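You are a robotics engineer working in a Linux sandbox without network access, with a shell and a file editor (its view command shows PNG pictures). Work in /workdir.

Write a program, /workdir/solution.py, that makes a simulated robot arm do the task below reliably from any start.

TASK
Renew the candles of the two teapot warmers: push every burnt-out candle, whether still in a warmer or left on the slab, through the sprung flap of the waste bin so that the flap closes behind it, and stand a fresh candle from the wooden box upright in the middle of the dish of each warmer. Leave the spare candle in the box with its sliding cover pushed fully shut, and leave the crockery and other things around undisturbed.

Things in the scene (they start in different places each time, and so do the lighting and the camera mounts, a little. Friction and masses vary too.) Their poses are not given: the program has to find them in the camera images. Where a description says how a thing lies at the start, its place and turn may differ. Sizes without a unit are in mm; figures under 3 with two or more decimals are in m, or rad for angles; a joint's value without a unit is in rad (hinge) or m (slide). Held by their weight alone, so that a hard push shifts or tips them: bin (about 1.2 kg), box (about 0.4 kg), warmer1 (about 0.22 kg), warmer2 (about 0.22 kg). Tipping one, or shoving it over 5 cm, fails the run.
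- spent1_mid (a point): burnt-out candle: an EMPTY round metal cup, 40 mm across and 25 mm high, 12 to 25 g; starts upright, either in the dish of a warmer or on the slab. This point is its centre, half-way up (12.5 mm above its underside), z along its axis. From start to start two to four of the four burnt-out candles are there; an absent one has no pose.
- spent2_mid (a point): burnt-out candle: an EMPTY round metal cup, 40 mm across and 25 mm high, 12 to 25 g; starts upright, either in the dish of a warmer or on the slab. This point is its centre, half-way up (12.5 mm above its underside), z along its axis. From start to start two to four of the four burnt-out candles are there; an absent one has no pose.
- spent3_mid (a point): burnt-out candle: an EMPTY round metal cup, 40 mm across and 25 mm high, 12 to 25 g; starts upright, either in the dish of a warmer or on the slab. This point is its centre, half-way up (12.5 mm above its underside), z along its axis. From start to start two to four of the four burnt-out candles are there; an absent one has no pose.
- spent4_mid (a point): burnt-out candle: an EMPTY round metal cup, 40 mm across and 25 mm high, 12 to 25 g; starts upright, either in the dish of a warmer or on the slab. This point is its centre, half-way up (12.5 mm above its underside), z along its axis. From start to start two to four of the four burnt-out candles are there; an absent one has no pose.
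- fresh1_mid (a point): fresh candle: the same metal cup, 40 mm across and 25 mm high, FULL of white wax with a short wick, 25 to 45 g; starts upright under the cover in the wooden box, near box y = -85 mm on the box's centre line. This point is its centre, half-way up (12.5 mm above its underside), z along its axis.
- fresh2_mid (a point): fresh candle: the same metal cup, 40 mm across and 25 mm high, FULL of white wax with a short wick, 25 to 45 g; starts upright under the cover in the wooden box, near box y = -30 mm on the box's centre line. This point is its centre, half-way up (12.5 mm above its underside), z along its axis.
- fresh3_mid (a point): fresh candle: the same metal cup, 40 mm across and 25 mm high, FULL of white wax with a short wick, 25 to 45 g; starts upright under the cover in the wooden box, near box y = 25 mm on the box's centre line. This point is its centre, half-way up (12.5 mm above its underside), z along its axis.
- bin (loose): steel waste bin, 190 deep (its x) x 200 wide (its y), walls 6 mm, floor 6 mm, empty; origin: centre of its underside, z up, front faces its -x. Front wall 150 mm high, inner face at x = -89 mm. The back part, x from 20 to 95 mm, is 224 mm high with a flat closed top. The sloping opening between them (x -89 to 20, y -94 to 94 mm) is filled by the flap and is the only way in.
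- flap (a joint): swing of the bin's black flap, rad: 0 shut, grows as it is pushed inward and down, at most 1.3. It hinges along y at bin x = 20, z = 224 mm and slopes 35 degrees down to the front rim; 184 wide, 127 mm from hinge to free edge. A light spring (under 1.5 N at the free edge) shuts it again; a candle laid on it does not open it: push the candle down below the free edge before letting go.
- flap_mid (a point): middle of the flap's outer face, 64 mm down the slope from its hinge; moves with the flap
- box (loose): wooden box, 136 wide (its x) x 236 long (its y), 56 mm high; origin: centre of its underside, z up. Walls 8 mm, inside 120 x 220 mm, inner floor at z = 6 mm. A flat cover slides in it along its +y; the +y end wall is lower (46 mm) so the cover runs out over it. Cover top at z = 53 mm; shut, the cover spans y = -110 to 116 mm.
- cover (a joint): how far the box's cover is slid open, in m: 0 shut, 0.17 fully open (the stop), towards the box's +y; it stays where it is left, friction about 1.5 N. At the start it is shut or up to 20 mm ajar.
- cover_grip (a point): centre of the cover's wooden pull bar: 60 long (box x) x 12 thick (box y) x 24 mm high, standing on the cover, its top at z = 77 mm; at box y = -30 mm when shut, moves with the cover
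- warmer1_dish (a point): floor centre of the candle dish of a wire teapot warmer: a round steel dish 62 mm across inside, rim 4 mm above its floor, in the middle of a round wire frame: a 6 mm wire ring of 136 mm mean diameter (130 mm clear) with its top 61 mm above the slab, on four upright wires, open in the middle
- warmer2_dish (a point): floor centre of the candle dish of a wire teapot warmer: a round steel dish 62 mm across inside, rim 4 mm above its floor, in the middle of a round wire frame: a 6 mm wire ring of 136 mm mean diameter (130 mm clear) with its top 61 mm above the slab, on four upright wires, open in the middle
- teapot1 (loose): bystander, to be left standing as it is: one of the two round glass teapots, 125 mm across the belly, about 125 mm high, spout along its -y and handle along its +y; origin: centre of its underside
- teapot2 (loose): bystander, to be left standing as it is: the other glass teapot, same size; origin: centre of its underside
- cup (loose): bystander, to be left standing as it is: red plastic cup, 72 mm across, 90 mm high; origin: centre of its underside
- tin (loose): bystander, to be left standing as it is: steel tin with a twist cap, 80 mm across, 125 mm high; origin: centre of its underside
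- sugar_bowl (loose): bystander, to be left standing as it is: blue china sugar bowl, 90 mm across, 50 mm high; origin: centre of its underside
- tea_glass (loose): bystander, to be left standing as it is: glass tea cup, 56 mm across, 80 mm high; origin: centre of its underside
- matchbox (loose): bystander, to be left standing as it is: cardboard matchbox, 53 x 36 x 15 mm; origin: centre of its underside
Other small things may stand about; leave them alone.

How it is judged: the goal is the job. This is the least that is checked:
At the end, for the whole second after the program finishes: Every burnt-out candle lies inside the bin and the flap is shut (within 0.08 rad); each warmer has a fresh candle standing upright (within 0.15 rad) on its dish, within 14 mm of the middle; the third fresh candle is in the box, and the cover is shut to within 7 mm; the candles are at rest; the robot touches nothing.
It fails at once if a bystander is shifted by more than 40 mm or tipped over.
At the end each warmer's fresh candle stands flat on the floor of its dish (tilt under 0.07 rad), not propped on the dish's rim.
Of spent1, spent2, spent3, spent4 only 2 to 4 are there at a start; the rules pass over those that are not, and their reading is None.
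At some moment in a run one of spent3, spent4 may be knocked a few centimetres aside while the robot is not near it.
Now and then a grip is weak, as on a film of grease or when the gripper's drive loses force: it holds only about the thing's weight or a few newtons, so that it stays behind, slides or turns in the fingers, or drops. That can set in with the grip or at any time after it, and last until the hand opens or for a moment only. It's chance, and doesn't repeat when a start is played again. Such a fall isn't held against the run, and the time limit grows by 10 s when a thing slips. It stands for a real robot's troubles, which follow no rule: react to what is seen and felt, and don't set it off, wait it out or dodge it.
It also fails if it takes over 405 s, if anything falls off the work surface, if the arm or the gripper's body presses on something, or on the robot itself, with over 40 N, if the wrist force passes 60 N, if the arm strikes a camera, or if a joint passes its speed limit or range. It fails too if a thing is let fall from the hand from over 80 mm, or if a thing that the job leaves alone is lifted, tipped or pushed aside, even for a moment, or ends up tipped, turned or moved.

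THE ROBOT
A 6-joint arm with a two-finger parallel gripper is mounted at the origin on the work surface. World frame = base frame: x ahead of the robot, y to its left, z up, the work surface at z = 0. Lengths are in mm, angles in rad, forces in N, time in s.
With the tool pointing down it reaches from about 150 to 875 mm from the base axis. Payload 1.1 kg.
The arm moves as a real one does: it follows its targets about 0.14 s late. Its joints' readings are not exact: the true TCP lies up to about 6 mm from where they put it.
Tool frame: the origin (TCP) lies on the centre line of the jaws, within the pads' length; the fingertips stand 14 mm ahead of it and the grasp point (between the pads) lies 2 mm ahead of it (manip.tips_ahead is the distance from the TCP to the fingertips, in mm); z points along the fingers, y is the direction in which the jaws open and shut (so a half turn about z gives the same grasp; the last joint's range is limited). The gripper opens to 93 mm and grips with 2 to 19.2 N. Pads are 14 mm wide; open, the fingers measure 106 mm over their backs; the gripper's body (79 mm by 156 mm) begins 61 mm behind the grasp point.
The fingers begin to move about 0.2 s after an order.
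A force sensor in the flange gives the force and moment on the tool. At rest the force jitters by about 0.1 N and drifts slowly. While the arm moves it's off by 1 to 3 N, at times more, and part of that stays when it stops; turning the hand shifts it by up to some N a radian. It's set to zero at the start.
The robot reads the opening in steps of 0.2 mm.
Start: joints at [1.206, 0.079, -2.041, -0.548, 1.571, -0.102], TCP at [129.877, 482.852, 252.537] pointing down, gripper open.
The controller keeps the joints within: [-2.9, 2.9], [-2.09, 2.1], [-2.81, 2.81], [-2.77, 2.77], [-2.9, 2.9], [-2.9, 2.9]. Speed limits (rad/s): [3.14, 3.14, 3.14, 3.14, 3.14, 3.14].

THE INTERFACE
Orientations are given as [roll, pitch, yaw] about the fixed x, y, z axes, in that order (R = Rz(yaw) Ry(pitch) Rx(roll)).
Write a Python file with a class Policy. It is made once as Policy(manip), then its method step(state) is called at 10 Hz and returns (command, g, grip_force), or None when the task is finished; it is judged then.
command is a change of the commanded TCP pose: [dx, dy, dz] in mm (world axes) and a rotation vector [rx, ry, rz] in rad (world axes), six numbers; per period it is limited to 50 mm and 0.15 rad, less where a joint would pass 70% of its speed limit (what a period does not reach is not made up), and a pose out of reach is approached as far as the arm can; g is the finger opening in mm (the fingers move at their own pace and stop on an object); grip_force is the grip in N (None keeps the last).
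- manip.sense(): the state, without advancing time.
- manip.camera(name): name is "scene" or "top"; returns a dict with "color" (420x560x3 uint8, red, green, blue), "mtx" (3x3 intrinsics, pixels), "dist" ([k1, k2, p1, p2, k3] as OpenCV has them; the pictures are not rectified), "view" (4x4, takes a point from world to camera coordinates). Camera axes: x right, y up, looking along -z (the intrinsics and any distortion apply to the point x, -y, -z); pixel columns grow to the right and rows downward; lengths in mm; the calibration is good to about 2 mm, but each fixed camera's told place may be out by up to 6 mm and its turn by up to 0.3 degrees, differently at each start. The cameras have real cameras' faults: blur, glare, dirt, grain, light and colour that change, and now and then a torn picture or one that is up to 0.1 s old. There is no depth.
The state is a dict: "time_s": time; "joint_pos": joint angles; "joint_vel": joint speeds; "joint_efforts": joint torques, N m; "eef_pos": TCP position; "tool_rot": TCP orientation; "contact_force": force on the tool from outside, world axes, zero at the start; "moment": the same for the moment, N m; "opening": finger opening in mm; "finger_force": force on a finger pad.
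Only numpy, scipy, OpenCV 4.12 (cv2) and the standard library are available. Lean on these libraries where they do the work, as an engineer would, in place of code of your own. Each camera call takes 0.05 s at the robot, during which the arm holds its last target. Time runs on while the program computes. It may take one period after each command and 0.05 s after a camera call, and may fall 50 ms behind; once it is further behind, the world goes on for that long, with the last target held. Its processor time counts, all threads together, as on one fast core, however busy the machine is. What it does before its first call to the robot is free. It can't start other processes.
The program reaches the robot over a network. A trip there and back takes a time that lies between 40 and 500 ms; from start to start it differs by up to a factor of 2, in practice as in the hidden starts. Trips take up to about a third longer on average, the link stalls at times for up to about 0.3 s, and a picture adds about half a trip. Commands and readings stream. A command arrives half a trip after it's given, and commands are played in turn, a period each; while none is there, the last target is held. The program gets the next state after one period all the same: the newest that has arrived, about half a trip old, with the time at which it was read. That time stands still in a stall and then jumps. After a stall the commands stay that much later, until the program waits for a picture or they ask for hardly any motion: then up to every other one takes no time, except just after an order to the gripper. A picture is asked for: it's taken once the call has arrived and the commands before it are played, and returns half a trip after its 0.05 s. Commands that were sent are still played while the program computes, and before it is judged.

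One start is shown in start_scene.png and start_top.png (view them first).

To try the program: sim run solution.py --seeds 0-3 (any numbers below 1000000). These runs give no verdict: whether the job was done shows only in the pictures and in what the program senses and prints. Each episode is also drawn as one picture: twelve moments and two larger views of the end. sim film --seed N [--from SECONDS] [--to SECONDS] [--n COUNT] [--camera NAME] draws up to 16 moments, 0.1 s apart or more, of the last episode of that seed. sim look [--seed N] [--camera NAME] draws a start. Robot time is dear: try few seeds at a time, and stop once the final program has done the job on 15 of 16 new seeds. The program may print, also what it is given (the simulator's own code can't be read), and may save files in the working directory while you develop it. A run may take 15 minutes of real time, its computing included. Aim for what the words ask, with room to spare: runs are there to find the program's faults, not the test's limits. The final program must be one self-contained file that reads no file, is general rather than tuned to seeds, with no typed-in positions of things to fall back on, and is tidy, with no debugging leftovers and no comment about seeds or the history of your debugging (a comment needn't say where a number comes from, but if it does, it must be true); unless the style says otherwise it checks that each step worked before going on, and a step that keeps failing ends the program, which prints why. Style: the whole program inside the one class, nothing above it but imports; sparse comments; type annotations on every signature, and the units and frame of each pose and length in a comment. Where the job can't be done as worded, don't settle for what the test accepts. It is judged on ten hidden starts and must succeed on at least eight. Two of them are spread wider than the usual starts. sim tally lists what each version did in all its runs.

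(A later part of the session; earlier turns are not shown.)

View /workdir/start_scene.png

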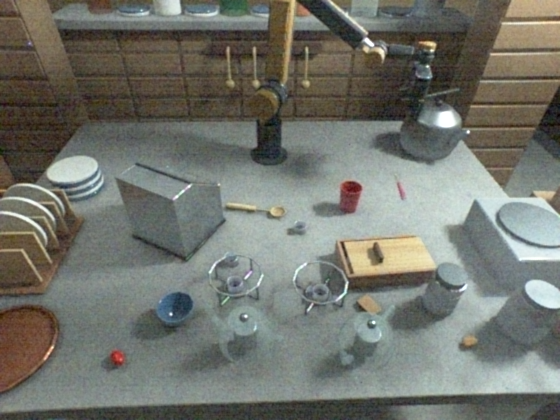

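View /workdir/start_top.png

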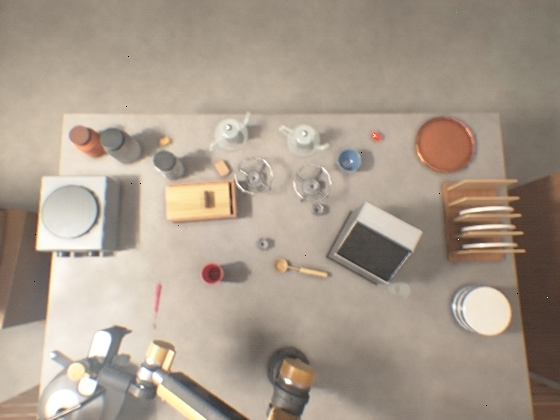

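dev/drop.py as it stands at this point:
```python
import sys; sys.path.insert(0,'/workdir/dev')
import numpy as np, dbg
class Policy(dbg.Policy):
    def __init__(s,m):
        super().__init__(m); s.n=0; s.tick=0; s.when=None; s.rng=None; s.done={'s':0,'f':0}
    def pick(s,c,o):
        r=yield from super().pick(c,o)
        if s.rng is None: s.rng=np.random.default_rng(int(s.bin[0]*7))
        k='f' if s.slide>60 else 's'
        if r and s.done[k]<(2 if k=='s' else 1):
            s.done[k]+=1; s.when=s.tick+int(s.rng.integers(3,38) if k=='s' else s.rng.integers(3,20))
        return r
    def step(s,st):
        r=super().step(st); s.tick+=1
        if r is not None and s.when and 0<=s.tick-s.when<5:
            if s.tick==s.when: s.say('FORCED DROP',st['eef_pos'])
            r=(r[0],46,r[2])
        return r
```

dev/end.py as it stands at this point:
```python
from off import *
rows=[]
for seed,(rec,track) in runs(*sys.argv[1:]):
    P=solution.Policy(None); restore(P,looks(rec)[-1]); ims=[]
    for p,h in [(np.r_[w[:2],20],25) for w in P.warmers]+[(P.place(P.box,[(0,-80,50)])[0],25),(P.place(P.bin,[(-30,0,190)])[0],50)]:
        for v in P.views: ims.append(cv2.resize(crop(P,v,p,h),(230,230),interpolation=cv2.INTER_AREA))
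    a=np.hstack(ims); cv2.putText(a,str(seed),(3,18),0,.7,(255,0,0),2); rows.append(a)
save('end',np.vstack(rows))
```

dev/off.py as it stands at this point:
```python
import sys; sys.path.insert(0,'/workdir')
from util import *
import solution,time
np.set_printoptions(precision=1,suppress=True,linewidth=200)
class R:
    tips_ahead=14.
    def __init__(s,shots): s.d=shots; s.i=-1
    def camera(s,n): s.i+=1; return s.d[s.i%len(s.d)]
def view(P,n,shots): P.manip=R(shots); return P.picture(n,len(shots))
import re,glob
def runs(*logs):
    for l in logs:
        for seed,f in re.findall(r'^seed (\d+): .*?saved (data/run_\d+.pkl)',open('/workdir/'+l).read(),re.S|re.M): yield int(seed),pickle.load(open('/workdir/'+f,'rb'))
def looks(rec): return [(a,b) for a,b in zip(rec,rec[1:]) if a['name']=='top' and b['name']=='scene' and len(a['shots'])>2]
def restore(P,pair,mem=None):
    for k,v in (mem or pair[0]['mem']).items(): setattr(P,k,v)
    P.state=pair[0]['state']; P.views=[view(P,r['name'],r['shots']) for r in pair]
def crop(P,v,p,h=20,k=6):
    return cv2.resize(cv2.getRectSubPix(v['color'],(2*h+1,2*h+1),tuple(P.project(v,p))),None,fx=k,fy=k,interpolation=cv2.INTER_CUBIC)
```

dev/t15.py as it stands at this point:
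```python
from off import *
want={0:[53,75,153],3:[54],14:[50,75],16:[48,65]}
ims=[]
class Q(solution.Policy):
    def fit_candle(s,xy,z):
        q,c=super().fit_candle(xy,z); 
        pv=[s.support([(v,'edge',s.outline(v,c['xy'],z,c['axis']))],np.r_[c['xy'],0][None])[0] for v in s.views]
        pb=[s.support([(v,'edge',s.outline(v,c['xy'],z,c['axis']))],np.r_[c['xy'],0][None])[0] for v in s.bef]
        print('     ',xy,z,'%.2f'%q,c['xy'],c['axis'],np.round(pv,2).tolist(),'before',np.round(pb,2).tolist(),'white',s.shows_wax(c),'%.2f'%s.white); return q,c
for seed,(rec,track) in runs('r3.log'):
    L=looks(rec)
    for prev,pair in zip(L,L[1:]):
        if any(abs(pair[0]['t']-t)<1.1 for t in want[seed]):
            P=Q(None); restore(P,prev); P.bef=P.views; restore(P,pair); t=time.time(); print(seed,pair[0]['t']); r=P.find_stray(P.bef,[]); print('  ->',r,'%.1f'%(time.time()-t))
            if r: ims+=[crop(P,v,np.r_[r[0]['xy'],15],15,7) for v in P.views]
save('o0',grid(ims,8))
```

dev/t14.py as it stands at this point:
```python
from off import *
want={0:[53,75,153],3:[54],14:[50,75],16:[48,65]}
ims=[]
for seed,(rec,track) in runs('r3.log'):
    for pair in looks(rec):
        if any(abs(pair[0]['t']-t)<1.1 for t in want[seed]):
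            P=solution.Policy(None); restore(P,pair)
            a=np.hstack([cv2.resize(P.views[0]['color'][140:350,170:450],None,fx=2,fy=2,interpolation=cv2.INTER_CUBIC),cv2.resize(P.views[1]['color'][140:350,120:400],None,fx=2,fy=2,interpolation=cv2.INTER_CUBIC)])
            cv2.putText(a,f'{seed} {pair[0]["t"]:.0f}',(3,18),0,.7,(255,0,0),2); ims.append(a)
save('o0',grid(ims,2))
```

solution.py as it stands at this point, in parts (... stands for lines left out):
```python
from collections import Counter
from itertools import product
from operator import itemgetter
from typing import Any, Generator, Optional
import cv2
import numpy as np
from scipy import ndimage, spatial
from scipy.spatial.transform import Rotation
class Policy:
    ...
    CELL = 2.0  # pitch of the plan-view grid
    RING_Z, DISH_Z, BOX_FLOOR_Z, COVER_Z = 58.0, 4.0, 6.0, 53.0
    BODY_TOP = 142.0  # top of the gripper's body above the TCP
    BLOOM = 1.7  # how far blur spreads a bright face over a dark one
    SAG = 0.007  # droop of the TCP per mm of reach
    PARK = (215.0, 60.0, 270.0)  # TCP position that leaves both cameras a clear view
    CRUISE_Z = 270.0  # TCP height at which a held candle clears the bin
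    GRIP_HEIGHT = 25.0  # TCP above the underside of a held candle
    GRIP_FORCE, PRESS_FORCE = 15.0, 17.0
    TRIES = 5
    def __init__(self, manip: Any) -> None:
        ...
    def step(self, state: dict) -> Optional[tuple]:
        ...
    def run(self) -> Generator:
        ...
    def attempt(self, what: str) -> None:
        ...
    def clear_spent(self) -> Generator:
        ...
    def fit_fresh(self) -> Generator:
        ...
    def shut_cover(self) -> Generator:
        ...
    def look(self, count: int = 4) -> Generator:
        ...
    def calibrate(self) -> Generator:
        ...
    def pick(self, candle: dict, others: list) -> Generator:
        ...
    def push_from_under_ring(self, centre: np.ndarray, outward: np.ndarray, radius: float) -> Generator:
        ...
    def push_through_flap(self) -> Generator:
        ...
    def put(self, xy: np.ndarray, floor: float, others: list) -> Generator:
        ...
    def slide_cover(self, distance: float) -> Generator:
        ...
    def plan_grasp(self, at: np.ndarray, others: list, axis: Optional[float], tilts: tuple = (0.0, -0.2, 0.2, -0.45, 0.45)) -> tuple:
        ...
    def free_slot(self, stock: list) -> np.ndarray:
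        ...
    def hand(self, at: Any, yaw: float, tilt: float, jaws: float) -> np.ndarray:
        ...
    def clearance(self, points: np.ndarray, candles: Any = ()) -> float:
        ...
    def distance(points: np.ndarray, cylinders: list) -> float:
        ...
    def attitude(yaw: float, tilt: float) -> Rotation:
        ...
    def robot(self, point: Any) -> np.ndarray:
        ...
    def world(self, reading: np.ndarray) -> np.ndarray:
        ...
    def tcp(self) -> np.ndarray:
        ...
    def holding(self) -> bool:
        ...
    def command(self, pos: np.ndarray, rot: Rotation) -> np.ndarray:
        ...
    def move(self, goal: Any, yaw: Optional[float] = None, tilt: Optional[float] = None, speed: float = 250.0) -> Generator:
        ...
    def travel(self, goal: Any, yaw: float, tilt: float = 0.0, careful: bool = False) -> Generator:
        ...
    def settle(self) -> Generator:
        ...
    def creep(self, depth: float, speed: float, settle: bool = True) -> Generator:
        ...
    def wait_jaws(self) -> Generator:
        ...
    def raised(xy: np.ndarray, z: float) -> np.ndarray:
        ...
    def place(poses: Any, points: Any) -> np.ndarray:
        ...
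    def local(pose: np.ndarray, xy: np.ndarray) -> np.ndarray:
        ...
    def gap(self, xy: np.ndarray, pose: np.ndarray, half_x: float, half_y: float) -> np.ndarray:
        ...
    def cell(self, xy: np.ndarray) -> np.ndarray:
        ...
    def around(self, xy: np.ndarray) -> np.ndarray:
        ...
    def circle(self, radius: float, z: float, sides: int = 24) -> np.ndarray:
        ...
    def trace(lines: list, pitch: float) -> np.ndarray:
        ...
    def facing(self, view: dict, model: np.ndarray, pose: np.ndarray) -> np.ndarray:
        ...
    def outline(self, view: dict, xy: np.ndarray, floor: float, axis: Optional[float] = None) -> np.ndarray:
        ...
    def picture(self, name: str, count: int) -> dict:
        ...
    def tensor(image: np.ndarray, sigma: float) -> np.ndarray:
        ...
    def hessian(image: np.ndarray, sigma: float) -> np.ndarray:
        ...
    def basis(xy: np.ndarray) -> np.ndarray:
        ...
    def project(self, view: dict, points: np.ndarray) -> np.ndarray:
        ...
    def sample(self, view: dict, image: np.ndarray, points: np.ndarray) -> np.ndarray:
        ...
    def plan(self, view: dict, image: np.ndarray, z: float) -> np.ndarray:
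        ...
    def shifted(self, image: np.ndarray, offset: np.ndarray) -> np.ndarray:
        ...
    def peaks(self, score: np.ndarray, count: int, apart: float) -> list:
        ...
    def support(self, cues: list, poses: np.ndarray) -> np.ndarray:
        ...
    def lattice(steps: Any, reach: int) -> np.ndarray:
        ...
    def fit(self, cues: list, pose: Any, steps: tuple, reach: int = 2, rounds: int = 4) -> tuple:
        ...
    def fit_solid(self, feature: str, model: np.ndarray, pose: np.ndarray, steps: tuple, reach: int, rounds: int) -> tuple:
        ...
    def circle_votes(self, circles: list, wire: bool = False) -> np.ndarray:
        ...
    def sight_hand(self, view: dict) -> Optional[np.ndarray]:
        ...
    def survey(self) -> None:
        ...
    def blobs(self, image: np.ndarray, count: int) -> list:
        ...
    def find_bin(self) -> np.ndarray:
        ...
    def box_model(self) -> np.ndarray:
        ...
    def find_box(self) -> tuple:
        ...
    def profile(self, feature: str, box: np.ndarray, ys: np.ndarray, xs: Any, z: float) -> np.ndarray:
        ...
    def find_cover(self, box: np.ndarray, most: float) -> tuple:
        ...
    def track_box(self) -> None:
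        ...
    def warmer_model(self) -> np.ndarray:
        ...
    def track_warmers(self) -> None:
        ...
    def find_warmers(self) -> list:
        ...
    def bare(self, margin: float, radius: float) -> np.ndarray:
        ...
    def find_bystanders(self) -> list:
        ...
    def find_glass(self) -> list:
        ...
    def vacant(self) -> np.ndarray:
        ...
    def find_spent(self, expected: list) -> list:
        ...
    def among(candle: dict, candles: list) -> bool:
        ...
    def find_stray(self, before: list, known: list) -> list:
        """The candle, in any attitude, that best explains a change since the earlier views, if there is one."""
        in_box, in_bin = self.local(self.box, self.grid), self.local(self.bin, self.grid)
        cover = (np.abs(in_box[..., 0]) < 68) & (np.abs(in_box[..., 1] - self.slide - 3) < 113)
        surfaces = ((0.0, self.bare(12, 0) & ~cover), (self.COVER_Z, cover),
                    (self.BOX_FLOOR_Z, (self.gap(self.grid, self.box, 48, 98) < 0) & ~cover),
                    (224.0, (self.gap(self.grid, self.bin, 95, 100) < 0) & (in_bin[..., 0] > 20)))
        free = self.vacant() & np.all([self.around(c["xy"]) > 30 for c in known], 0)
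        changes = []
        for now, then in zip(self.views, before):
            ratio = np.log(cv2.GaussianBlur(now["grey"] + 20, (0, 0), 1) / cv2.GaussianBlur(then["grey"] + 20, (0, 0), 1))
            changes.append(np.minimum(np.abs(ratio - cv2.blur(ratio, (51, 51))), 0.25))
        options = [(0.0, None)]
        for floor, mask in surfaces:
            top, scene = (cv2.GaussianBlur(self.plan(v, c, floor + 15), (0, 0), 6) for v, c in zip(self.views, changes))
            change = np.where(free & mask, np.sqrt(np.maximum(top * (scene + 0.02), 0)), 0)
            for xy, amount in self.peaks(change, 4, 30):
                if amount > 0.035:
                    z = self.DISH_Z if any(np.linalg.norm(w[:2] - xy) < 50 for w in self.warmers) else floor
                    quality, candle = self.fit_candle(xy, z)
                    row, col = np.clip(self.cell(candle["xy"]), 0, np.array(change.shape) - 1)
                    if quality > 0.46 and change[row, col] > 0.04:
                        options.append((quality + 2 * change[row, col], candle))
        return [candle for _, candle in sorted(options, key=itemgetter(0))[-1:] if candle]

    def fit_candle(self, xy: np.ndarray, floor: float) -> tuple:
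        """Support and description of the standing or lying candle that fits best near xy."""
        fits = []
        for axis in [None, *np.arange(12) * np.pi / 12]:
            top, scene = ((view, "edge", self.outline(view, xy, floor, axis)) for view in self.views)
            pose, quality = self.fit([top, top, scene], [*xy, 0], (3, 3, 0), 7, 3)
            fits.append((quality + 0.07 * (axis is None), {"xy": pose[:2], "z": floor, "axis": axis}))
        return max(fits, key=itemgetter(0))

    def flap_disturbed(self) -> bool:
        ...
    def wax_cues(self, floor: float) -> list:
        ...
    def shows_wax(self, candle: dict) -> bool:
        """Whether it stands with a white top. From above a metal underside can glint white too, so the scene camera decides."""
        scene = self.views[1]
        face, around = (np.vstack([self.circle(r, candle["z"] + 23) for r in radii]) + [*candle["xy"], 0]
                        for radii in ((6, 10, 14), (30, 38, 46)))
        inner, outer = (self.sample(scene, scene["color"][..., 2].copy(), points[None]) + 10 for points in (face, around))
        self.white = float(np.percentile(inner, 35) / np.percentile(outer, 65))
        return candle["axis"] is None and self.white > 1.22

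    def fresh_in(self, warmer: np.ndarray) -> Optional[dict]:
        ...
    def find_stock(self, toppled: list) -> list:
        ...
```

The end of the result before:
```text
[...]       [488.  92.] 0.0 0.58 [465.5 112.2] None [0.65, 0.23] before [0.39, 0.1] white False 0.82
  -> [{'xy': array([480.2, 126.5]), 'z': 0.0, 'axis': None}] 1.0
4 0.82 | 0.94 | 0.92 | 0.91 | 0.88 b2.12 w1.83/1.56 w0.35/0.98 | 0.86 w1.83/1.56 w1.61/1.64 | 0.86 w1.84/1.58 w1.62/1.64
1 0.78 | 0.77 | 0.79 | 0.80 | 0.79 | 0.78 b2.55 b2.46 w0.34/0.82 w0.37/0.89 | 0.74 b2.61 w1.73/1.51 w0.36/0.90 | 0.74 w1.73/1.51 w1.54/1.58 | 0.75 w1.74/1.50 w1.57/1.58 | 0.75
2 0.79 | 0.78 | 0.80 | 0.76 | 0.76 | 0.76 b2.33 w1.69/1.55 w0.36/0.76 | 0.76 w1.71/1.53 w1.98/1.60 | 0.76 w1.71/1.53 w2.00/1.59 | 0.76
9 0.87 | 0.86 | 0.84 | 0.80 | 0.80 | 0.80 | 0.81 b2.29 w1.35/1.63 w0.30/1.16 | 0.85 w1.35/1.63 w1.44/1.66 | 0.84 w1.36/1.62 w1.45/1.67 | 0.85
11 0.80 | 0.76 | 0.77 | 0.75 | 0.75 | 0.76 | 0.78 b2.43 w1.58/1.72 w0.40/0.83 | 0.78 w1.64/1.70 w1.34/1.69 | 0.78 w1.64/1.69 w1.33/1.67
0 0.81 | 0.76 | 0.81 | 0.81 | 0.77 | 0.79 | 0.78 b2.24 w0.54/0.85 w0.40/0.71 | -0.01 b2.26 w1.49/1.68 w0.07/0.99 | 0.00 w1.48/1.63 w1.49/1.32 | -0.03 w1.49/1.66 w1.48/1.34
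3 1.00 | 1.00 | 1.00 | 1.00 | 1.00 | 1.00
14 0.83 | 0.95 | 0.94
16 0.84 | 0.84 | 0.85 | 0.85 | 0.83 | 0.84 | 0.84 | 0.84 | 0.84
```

```bash
cd /workdir; python3 - <<'E'
s=open('solution.py').read()
def rep(a,b,c=1):
    global s
    assert s.count(a)>=1,a
    s=s.replace(a,b)
def between(a,b,new):
    global s
    i=s.index(a); j=s.index(b,i) if b else len(s); s=s[:i]+new+s[j:]
between("        changes = []","    def fit_candle",'''        ratios, changes, options = [], [], []
        for now, then in zip(self.views, before):
            ratio = cv2.GaussianBlur(now["log"] - then["log"], (0, 0), 1)
            ratios.append(ratio - cv2.blur(ratio, (51, 51)))
            changes.append(np.minimum(np.abs(ratios[-1]), 0.25))
        for floor, mask in surfaces:
            top, scene = (cv2.GaussianBlur(self.plan(v, c, floor + 15), (0, 0), 6) for v, c in zip(self.views, changes))
            change = np.where(free & mask, np.sqrt(np.maximum(top * (scene + 0.02), 0)), 0)
            for xy in [xy for xy, amount in self.peaks(change, 4, 30) if amount > 0.04]:
                on_dish = floor == 0 and any(np.linalg.norm(w[:2] - xy) < 50 for w in self.warmers)
                quality, candle = self.fit_candle(xy, self.DISH_Z if on_dish else floor)
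                face = np.vstack([self.circle(r, floor + 20) for r in (5, 12)]) + [*candle["xy"], 0]
                if floor == 0 and self.sample(self.views[0], ratios[0], face[None]).max() < -0.1:
                    quality -= 0.25  # darker all over, like a shadow
                amount = change[tuple(np.clip(self.cell(candle["xy"]), 0, np.array(change.shape) - 1))]
                if quality > 0.46 and amount > 0.04:
                    options.append((quality + 2 * amount, candle))
        return [candle for _, candle in sorted(options, key=itemgetter(0))[-1:]]

''')
rep('''        self.white = float(np.percentile(inner, 35) / np.percentile(outer, 65))
        return candle["axis"] is None and self.white > 1.22''','''        return candle["axis"] is None and bool(np.percentile(inner, 35) > 1.22 * np.percentile(outer, 65))''')
open('solution.py','w').write(s)
E
cd dev; sed -i "s/,'%.2f'%s.white//" t15.py; python3 t15.py | grep -- "->\|^[0-9]"; cd ..; time sim run dev/drop.py --seeds 17-20 | tee r4.log | cut -c1-200 | grep -v "sight_\|survey"; cd dev; python3 end.py r4.log
```

View /workdir/pics/end.png

```text
0 52.9667
  -> [{'xy': array([ 521.5, -200.5]), 'z': 0.0, 'axis': None}] 1.1
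0 75.15
  -> [{'xy': array([ 426.2, -293.5]), 'z': 0.0, 'axis': None}] 1.1
0 153.2417
  -> [{'xy': array([570.2, 180.5]), 'z': 6.0, 'axis': None}] 1.6
3 54.4917
  -> [{'xy': array([  66.2, -573. ]), 'z': 0.0, 'axis': None}] 0.9
14 50.1583
  -> [{'xy': array([474. ,  33.5]), 'z': 0.0, 'axis': None}] 1.0
14 75.4917
  -> [] 1.1
16 48.175
  -> [{'xy': array([421.8, 101.8]), 'z': 0.0, 'axis': None}] 1.0
16 65.2583
  -> [{'xy': array([480.2, 126.5]), 'z': 0.0, 'axis': None}] 1.0
seed 17: ran (238.49 s, 12.5 s of it while the program computed)
  peaks (forces smoothed over 0.04 s; joint_speed as a share of its limit): {'wrist_N': 27.58, 'joint_speed': 0.5}
  printed:
    34.4 find_spent [([448.5, -226.0], 0.0, None), ([685.0, -156.0], 4.0, None)]
    34.4 grasp [ 448.5 -226.    25. ] [-0.17, 0.0, 66.0] room 21
    46.6 pick True open 39.5
    48.9 FORCED DROP [ 537.4 -318.7  272.4]
    54.5 push_through_flap False open 0.4
    57.3 find_spent [([413.5, -210.5], 0.0, None), ([685.0, -156.0], 4.0, None)]
    57.3 find_stray [([414.8, -212.2], 0.0, None)]
    57.3 grasp [ 413.5 -210.5   25. ] [0.03, 0.0, 66.0] room 50
    70.2 pick True open 39.5
    71.5 FORCED DROP [ 414.3 -211.2  238.4]
    78.1 push_through_flap False open 0.4
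    80.8 find_spent [([281.5, -89.5], 0.0, None), ([685.0, -156.0], 4.0, None)]
    80.8 find_stray [([278.2, -92.8], 0.0, None)]
    80.8 grasp [281.5 -89.5  25. ] [-0.01, 0.0, 66.0] room 28
    93.2 pick True open 39.5
    102.7 push_through_flap True open 61.9
    105.5 find_spent [([685.0, -156.0], 4.0, None)]
    105.5 grasp [ 685. -156.   29.] [0.18, 0.0, 66.0] room 16
    118.0 pick True open 39.5
    126.9 push_through_flap True open 61.9
    129.6 find_spent []
    144.3 slide_cover None open 0.4
    146.8 box [[461.46, 207.5, 0.02], 130.5]
    146.8 find_stock [([464.1, 175.6], 6.0, None), ([467.2, 121.6], 6.0, None)]
    146.8 grasp [464.1 175.6  31. ] [-1.04, 0.0, 66.0] room 18
    158.6 pick True open 39.5
    158.6 grasp [653.1  19.6  29. ] [-0.87, 0.0, 66.0] room 22
    160.1 FORCED DROP [601.5  61.  115.6]
    167.2 put False open 54.0
    172.1 box [[461.46, 207.5, 0.02], 130.5]
    172.1 fresh_in ([674.2, 36.8], 4.0, None)
    172.1 find_stock [([466.7, 121.6], 6.0, None)]
    172.1 grasp [674.2  36.8  29. ] [-0.15, 0.0, 66.0] room 15
    184.5 pick True open 39.5
    184.5 grasp [668.7  30.8  29. ] [-0.15, 0.0, 66.0] room 22
    190.4 put True open 54.0
    193.2 box [[461.46, 207.5, 0.02], 130.5]
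    193.2 fresh_in ([670.7, 31.4], 4.0, None)
    193.2 find_stock [([466.2, 121.6], 6.0, None)]
    193.2 grasp [466.2 121.6  31. ] [-1.54, 0.0, 66.0] room 15
    205.2 pick True open 39.5
    205.2 grasp [ 692. -160.   29.] [0.27, 0.0, 66.0] room 22
    213.3 put True open 54.0
    216.2 box [[461.46, 207.5, 0.02], 130.5]
    216.2 fresh_in ([670.7, 31.4], 4.0, None)
    216.2 fresh_in ([692.7, -159.0], 4.0, None)
    231.4 slide_cover None open 0.4
    233.4 box [[461.46, 207.5, 0.02], -0.5]
    Done: burnt-out candles binned, both warmers renewed, cover shut.
    saved data/run_1799224530805283632.pkl
seed 18: ran (57.43 s, 8.6 s of it while the program computed)
  peaks (forces smoothed over 0.04 s; joint_speed as a share of its limit): {'wrist_N': 8.38, 'joint_speed': 0.43}
  printed:
    30.8 find_spent [([405.5, -157.0], 0.0, None), ([403.5, 82.0], 0.0, None), ([559.5, 131.0], 4.0, None), ([636.0, -117.5], 4.0, None)]
    30.8 grasp [ 405.5 -157.    25. ] [0.03, 0.0, 66.0] room 70
    41.3 pick True open 39.5
    44.7 FORCED DROP [ 448.  -402.9  270.5]
    49.4 push_through_flap False open 0.4
    52.1 find_spent [([403.0, 82.5], 0.0, None), ([559.5, 131.5], 4.0, None), ([636.0, -117.5], 4.0, None)]
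    52.1 find_stray [([405.5, -351.5], 0.0, np.float64(2.356194490192345))]
    Stopped: no room for the hand at [ 406. -352.]
    saved data/run_1799224397828775338.pkl
seed 19: ran (227.14 s, 11.85 s of it while the program computed)
  peaks (forces smoothed over 0.04 s; joint_speed as a share of its limit): {'wrist_N': 19.66, 'joint_speed': 0.51}
  printed:
    31.9 find_spent [([473.5, -54.0], 0.0, None), ([654.5, 7.0], 4.0, None)]
    31.9 grasp [473.5 -54.   25. ] [-0.01, 0.0, 66.0] room 31
    42.9 pick True open 39.5
    44.8 FORCED DROP [ 465.7 -195.9  263.1]
    50.7 push_through_flap False open 0.4
    53.0 find_spent [([654.5, 7.0], 4.0, None)]
    53.0 find_stray [([261.8, -55.2], 0.0, None)]
    53.0 grasp [261.8 -55.2  25. ] [-0.01, 0.0, 66.0] room 45
    67.5 pick True open 38.8
    70.0 FORCED DROP [ 428.3 -217.6  261.1]
    78.4 push_through_flap False open 0.4
    80.7 find_spent [([654.0, 6.5], 4.0, None)]
    80.7 find_stray [([339.2, -150.8], 0.0, None)]
    80.7 grasp [ 339.2 -150.8   25. ] [1.38, 0.0, 66.0] room 17
    93.6 pick True open 43.1
    103.5 push_through_flap True open 61.9
    105.8 find_spent [([654.5, 7.0], 4.0, None)]
    105.8 grasp [654.5   7.   29. ] [0.01, 0.0, 66.0] room 21
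    117.1 pick True open 39.5
    126.5 push_through_flap True open 61.9
    128.7 find_spent []
    142.5 slide_cover None open 0.4
    145.4 box [[484.98, 338.5, 0.0], 129.0]
    145.4 find_stock [([487.1, 310.5], 6.0, None), ([485.9, 256.5], 6.0, None)]
    145.4 grasp [487.1 310.5  31. ] [1.07, 0.0, 66.0] room 18
    156.1 pick True open 39.5
    156.1 grasp [ 677.6 -194.    29. ] [1.02, 0.0, 66.0] room 22
    156.5 FORCED DROP [487.  310.3 125.5]
    159.3 put False open 0.4
    162.4 box [[484.98, 338.5, 0.0], 129.0]
    162.4 find_stock [([477.4, 253.0], 6.0, None), ([520.2, 292.7], 6.0, None)]
    162.4 grasp [477.4 253.   31. ] [1.59, 0.0, 66.0] room 10
    173.4 pick True open 39.5
    173.4 grasp [ 678.4 -194.    29. ] [1.42, 0.0, 66.0] room 22
    181.7 put True open 54.0
    184.8 box [[484.98, 339.0, 0.0], 128.5]
    184.8 fresh_in ([680.4, -190.6], 4.0, None)
    184.8 find_stock [([520.2, 292.7], 6.0, None)]
    184.8 grasp [520.2 292.7  31. ] [0.01, 0.0, 66.0] room 18
    195.7 pick True open 39.5
    195.7 grasp [657.6   7.6  29. ] [0.01, 0.0, 66.0] room 22
    203.3 put True open 54.0
    205.8 box [[484.98, 339.0, 0.0], 128.5]
    205.8 fresh_in ([680.4, -190.6], 4.0, None)
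    205.8 fresh_in ([663.1, 8.6], 4.0, None)
    220.5 slide_cover None open 0.4
    222.9 box [[484.98, 338.5, 0.0], -0.5]
    Done: burnt-out candles binned, both warmers renewed, cover shut.
    saved data/run_1799224524192135766.pkl
seed 20: ran (219.98 s, 12.99 s of it while the program computed)
  peaks (forces smoothed over 0.04 s; joint_speed as a share of its limit): {'wrist_N': 32.6, 'joint_speed': 0.48}
  printed:
    32.3 find_spent [([462.5, -26.5], 0.0, None), ([594.5, 82.0], 4.0, None), ([698.0, -49.0], 4.0, None)]
    32.3 grasp [462.5 -26.5  25. ] [0.04, 0.0, 66.0] room 35
    43.3 pick False open 0.4
    45.2 find_spent [([461.0, -26.0], 0.0, None), ([465.5, -61.0], 0.0, None), ([594.5, 82.0], 4.0, None), ([698.0, -49.5], 4.0, None)]
    45.2 grasp [461. -26.  25.] [-1.36, 0.0, 66.0] room 7
    56.5 pick True open 39.5
    58.2 FORCED DROP [469.7 -93.9 250.3]
    64.6 push_through_flap False open 0.4
    67.0 find_spent [([594.0, 83.0], 4.0, None), ([697.5, -49.0], 4.0, None)]
    67.0 find_stray [([289.0, -110.8], 0.0, None)]
    67.0 grasp [ 289.  -110.8   25. ] [0.03, 0.0, 66.0] room 34
    78.7 pick True open 30.2
    80.4 FORCED DROP [ 335.7 -141.8  246.3]
    86.9 push_through_flap False open 0.4
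    89.2 find_spent [([593.5, 83.0], 4.0, None), ([697.5, -49.5], 4.0, None)]
    89.2 grasp [593.5  83.   29. ] [1.14, 0.0, 66.0] room 19
    101.2 pick True open 39.5
    110.7 push_through_flap True open 61.9
    113.0 find_spent [([697.5, -49.5], 4.0, None)]
    113.0 grasp [697.5 -49.5  29. ] [-0.37, 0.0, 66.0] room 20
    124.4 pick True open 39.5
    133.5 push_through_flap True open 61.9
    135.8 find_spent []
    149.9 slide_cover None open 0.4
    152.8 box [[541.52, 298.47, 0.12], 127.5]
    152.8 find_stock [([549.7, 266.9], 6.0, None), ([549.4, 215.7], 6.0, None)]
    152.8 grasp [549.7 266.9  31. ] [1.05, 0.0, 66.0] room 17
    163.9 pick True open 39.5
    163.9 grasp [594.8  91.2  29. ] [1.05, 0.0, 66.0] room 22
    165.3 FORCED DROP [592.8  95.7 112.9]
    172.0 put False open 54.0
    176.7 box [[541.52, 298.47, 0.12], 127.5]
    176.7 fresh_in ([611.6, 78.1], 4.0, None)
    176.7 find_stock [([550.3, 216.6], 6.0, None)]
    176.7 grasp [550.3 216.6  31. ] [-1.43, 0.0, 66.0] room 17
    188.0 pick True open 39.5
    188.0 grasp [700.8 -48.   29. ] [-0.87, 0.0, 66.0] room 22
    195.2 put True open 54.0
    197.9 box [[541.46, 298.97, 0.12], 127.0]
    197.9 fresh_in ([701.2, -48.9], 4.0, None)
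    197.9 fresh_in ([611.5, 78.1], 4.0, None)
    212.7 slide_cover None open 0.4
    215.5 box [[541.52, 298.47, 0.12], -1.0]
    Done: burnt-out candles binned, both warmers renewed, cover shut.
    saved data/run_1799224522147176908.pkl
seed 17 drawn, picture: /workdir/pics/film_36_17.png
seed 18 drawn, picture: /workdir/pics/film_36_18.png
seed 19 drawn, picture: /workdir/pics/film_36_19.png
seed 20 drawn, picture: /workdir/pics/film_36_20.png
4 run

real	3m14.121s
user	0m0.032s
sys	0m0.007s
```

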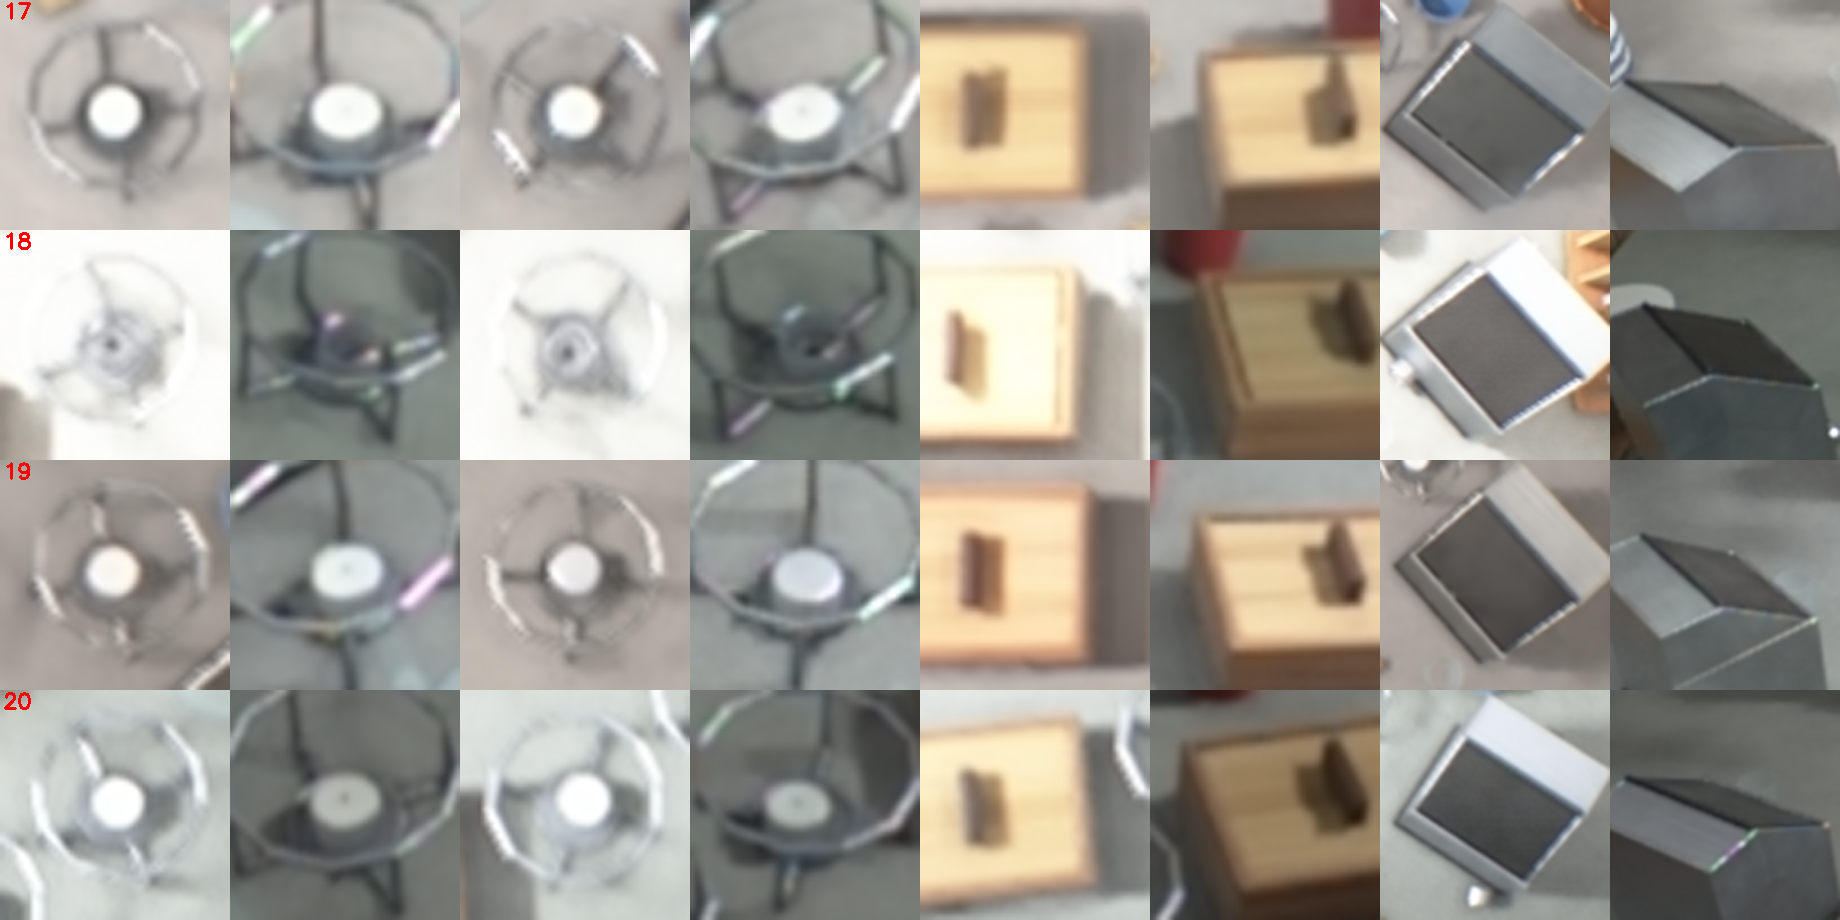

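```bash
cd /workdir/dev; cat > t15.py <<'E'
from off import *
want={'r3.log':{0:[53,75],3:[54],14:[50,75],16:[48,65]},'r4.log':{17:[57,81],18:[52],19:[53,81],20:[45,67,89]}}
ims=[]
class Q(solution.Policy):
    def fit_candle(s,xy,z):
        q,c=super().fit_candle(xy,z); 
        pv=[s.support([(v,'edge',s.outline(v,c['xy'],z,c['axis']))],np.r_[c['xy'],0][None])[0] for v in s.views]
        if q>.38: print('     ',xy,z,'%.2f'%q,c['xy'],c['axis'],np.round(pv,2).tolist(),'bin',s.local(s.bin,c['xy']))
        return q,c
for log in want:
  for seed,(rec,track) in runs(log):
    L=looks(rec)
    for prev,pair in zip(L,L[1:]):
        if any(abs(pair[0]['t']-t)<1.1 for t in want[log][seed]):
            P=Q(None); restore(P,L[0],pair[0]['mem']); P.survey(); restore(P,prev); P.bef=P.views; restore(P,pair); print(seed,pair[0]['t'],[c['xy'] for c in P.find_spent([]) if c['z']==0]); r=P.find_stray(P.bef,[]); print('  ->',r)
            p=r[0]['xy'] if r else P.place(P.bin,[(-120,-30,0)])[0,:2]
            a=np.hstack([crop(P,v,np.r_[p,15],20,5) for v in P.views]); cv2.putText(a,f'{seed} {pair[0]["t"]:.0f}',(3,18),0,.6,(255,0,0),1); ims.append(a)
for seed,(rec,track) in runs('r4.log'):
    if seed==19:
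        for pair in looks(rec):
            if abs(pair[0]['t']-162)<2: restore(P,pair); ims.append(np.hstack([crop(P,v,np.r_[500,272,15],20,5) for v in P.views]))
save('o0',grid(ims,4))
E
python3 t15.py
```

View /workdir/pics/o0.png

```text
0 52.9667 []
      [ 520. -198.] 0.0 1.25 [ 520.8 -200.2] None [1.55, 0.44] bin [-162.6   90.6]
      [ 532. -226.] 0.0 1.25 [ 521.5 -200.5] None [1.56, 0.43] bin [-161.9   91. ]
      [ 506. -164.] 0.0 0.47 [ 524.  -189.5] 2.8797932657906435 [0.6, 0.19] bin [-168.9   99.9]
      [ 550. -200.] 0.0 1.11 [ 524.5 -200.8] None [1.35, 0.48] bin [-159.8   93.2]
  -> [{'xy': array([ 521.5, -200.5]), 'z': 0.0, 'axis': None}]
0 75.15 [array([ 424. , -264.5])]
      [ 436. -286.] 0.0 0.66 [ 426.2 -293.5] None [1.02, -0.27] bin [-149.3  -41.5]
      [ 432. -256.] 0.0 0.61 [ 423.8 -264.2] None [0.54, 0.42] bin [-173.6  -25.1]
  -> [{'xy': array([ 426.2, -293.5]), 'z': 0.0, 'axis': None}]
3 54.4917 []
      [486.  68.] 0.0 0.41 [482.2  76.2] 1.5707963267948966 [0.45, 0.32] bin [-220.3  340.1]
      [  70. -588.] 0.0 0.72 [  66.2 -573. ] None [0.84, 0.28] bin [-234.7 -430.8]
      [460.  84.] 0.0 0.44 [476.5 106.5] 1.5707963267948966 [0.5, 0.31] bin [-241.   362.9]
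  -> [{'xy': array([  66.2, -573. ]), 'z': 0.0, 'axis': None}]
14 50.1583 []
      [468.   8.] 0.0 0.80 [474.   33.5] None [0.88, 0.44] bin [-192.3  374.7]
      [ 504. -110.] 0.0 0.50 [ 525.8 -124.2] 2.356194490192345 [0.53, 0.46] bin [-85.2 247.8]
  -> [{'xy': array([474. ,  33.5]), 'z': 0.0, 'axis': None}]
14 75.4917 [array([ 397., -345.])]
      [ 398. -344.] 0.0 0.53 [ 398.  -339.5] 1.5707963267948966 [0.77, 0.05] bin [-122.9    0.4]
      [522. 348.] 53.0 0.43 [513.8 343.5] 1.5707963267948966 [0.49, 0.31] bin [-271.7  677. ]
  -> []
16 48.175 [array([469.5, 104. ]), array([395.,  87.])]
      [418.  80.] 0.0 1.26 [421.8 101.8] None [1.56, 0.21] bin [-386.9  319.3]
  -> [{'xy': array([421.8, 101.8]), 'z': 0.0, 'axis': None}]
16 65.2583 []
      [478. 122.] 0.0 1.31 [480.2 126.5] None [1.64, 0.45] bin [-358.2  376. ]
      [458.  84.] 0.0 0.57 [463.2 109.5] None [0.68, 0.14] bin [-360.2  352. ]
      [488.  92.] 0.0 0.58 [465.5 112.2] None [0.65, 0.23] bin [-360.3  355.6]
      [504. 138.] 0.0 1.31 [480.  126.8] None [1.63, 0.46] bin [-358.6  376. ]
  -> [{'xy': array([480.2, 126.5]), 'z': 0.0, 'axis': None}]
17 57.2583 [array([ 413.5, -210.5])]
      [ 414. -210.] 0.0 0.69 [ 414.8 -212.2] None [0.8, 0.26] bin [-207.7    6. ]
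      [ 454. -222.] 0.0 0.44 [ 428.5 -203.2] 1.3089969389957472 [0.36, 0.59] bin [-202.6   21.6]
      [ 426. -238.] 0.0 0.62 [ 420.8 -239.5] None [0.88, -0.12] bin [-185.9  -11.5]
      [ 440. -194.] 0.0 0.66 [ 421.2 -212. ] None [0.63, 0.44] bin [-202.8   10.2]
  -> [{'xy': array([ 414.8, -212.2]), 'z': 0.0, 'axis': None}]
17 80.8083 [array([281.5, -89.5])]
      [288. -94.] 0.0 1.06 [278.2 -93.2] None [1.29, 0.4] bin [-388.6   12.9]
      [ 292. -124.] 0.0 0.68 [ 283.8 -109. ] None [0.78, 0.24] bin [-374.5    4.1]
  -> [{'xy': array([278.2, -93.2]), 'z': 0.0, 'axis': None}]
18 52.0833 [array([403. ,  82.5])]
      [ 428. -326.] 0.0 0.53 [ 405.5 -351.5] 2.356194490192345 [0.71, 0.19] bin [-108.6    1.6]
      [ 402. -342.] 0.0 0.62 [ 404.2 -355.5] 2.356194490192345 [0.87, 0.12] bin [-106.4   -1.9]
  -> [{'xy': array([ 405.5, -351.5]), 'z': 0.0, 'axis': np.float64(2.356194490192345)}]
19 53.05 []
      [270. -72.] 0.0 1.36 [262.5 -56.2] None [1.89, 0.32] bin [-328.4  -20.3]
      [258. -44.] 0.0 1.50 [261.8 -55.2] None [1.94, 0.29] bin [-329.6  -20.3]
  -> [{'xy': array([261.8, -55.2]), 'z': 0.0, 'axis': None}]
19 80.725 []
      [ 346. -174.] 0.0 0.84 [ 339.2 -150.8] None [0.91, 0.5] bin [-206.7  -22.7]
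      [ 330. -148.] 0.0 0.82 [ 339. -151.] None [0.88, 0.5] bin [-206.6  -23. ]
  -> [{'xy': array([ 339.2, -150.8]), 'z': 0.0, 'axis': None}]
20 45.2083 [array([461., -26.]), array([465.5, -61. ])]
      [470. -32.] 0.0 0.98 [460.2 -29. ] None [1.19, 0.34] bin [-185.3  162.7]
  -> [{'xy': array([460.2, -29. ]), 'z': 0.0, 'axis': None}]
20 67.025 []
      [ 304. -134.] 0.0 0.85 [ 289.  -110.8] None [1.13, 0.1] bin [-283.1    0.1]
      [ 330. -118.] 0.0 0.56 [334.5 -93.2] 2.8797932657906435 [0.69, 0.23] bin [-254.8   39.8]
  -> [{'xy': array([ 289. , -110.8]), 'z': 0.0, 'axis': None}]
20 89.1917 []
      [ 328. -120.] 0.0 0.45 [336.2 -94.5] 2.8797932657906435 [0.59, 0.04] bin [-252.6   39.7]
  -> []
```

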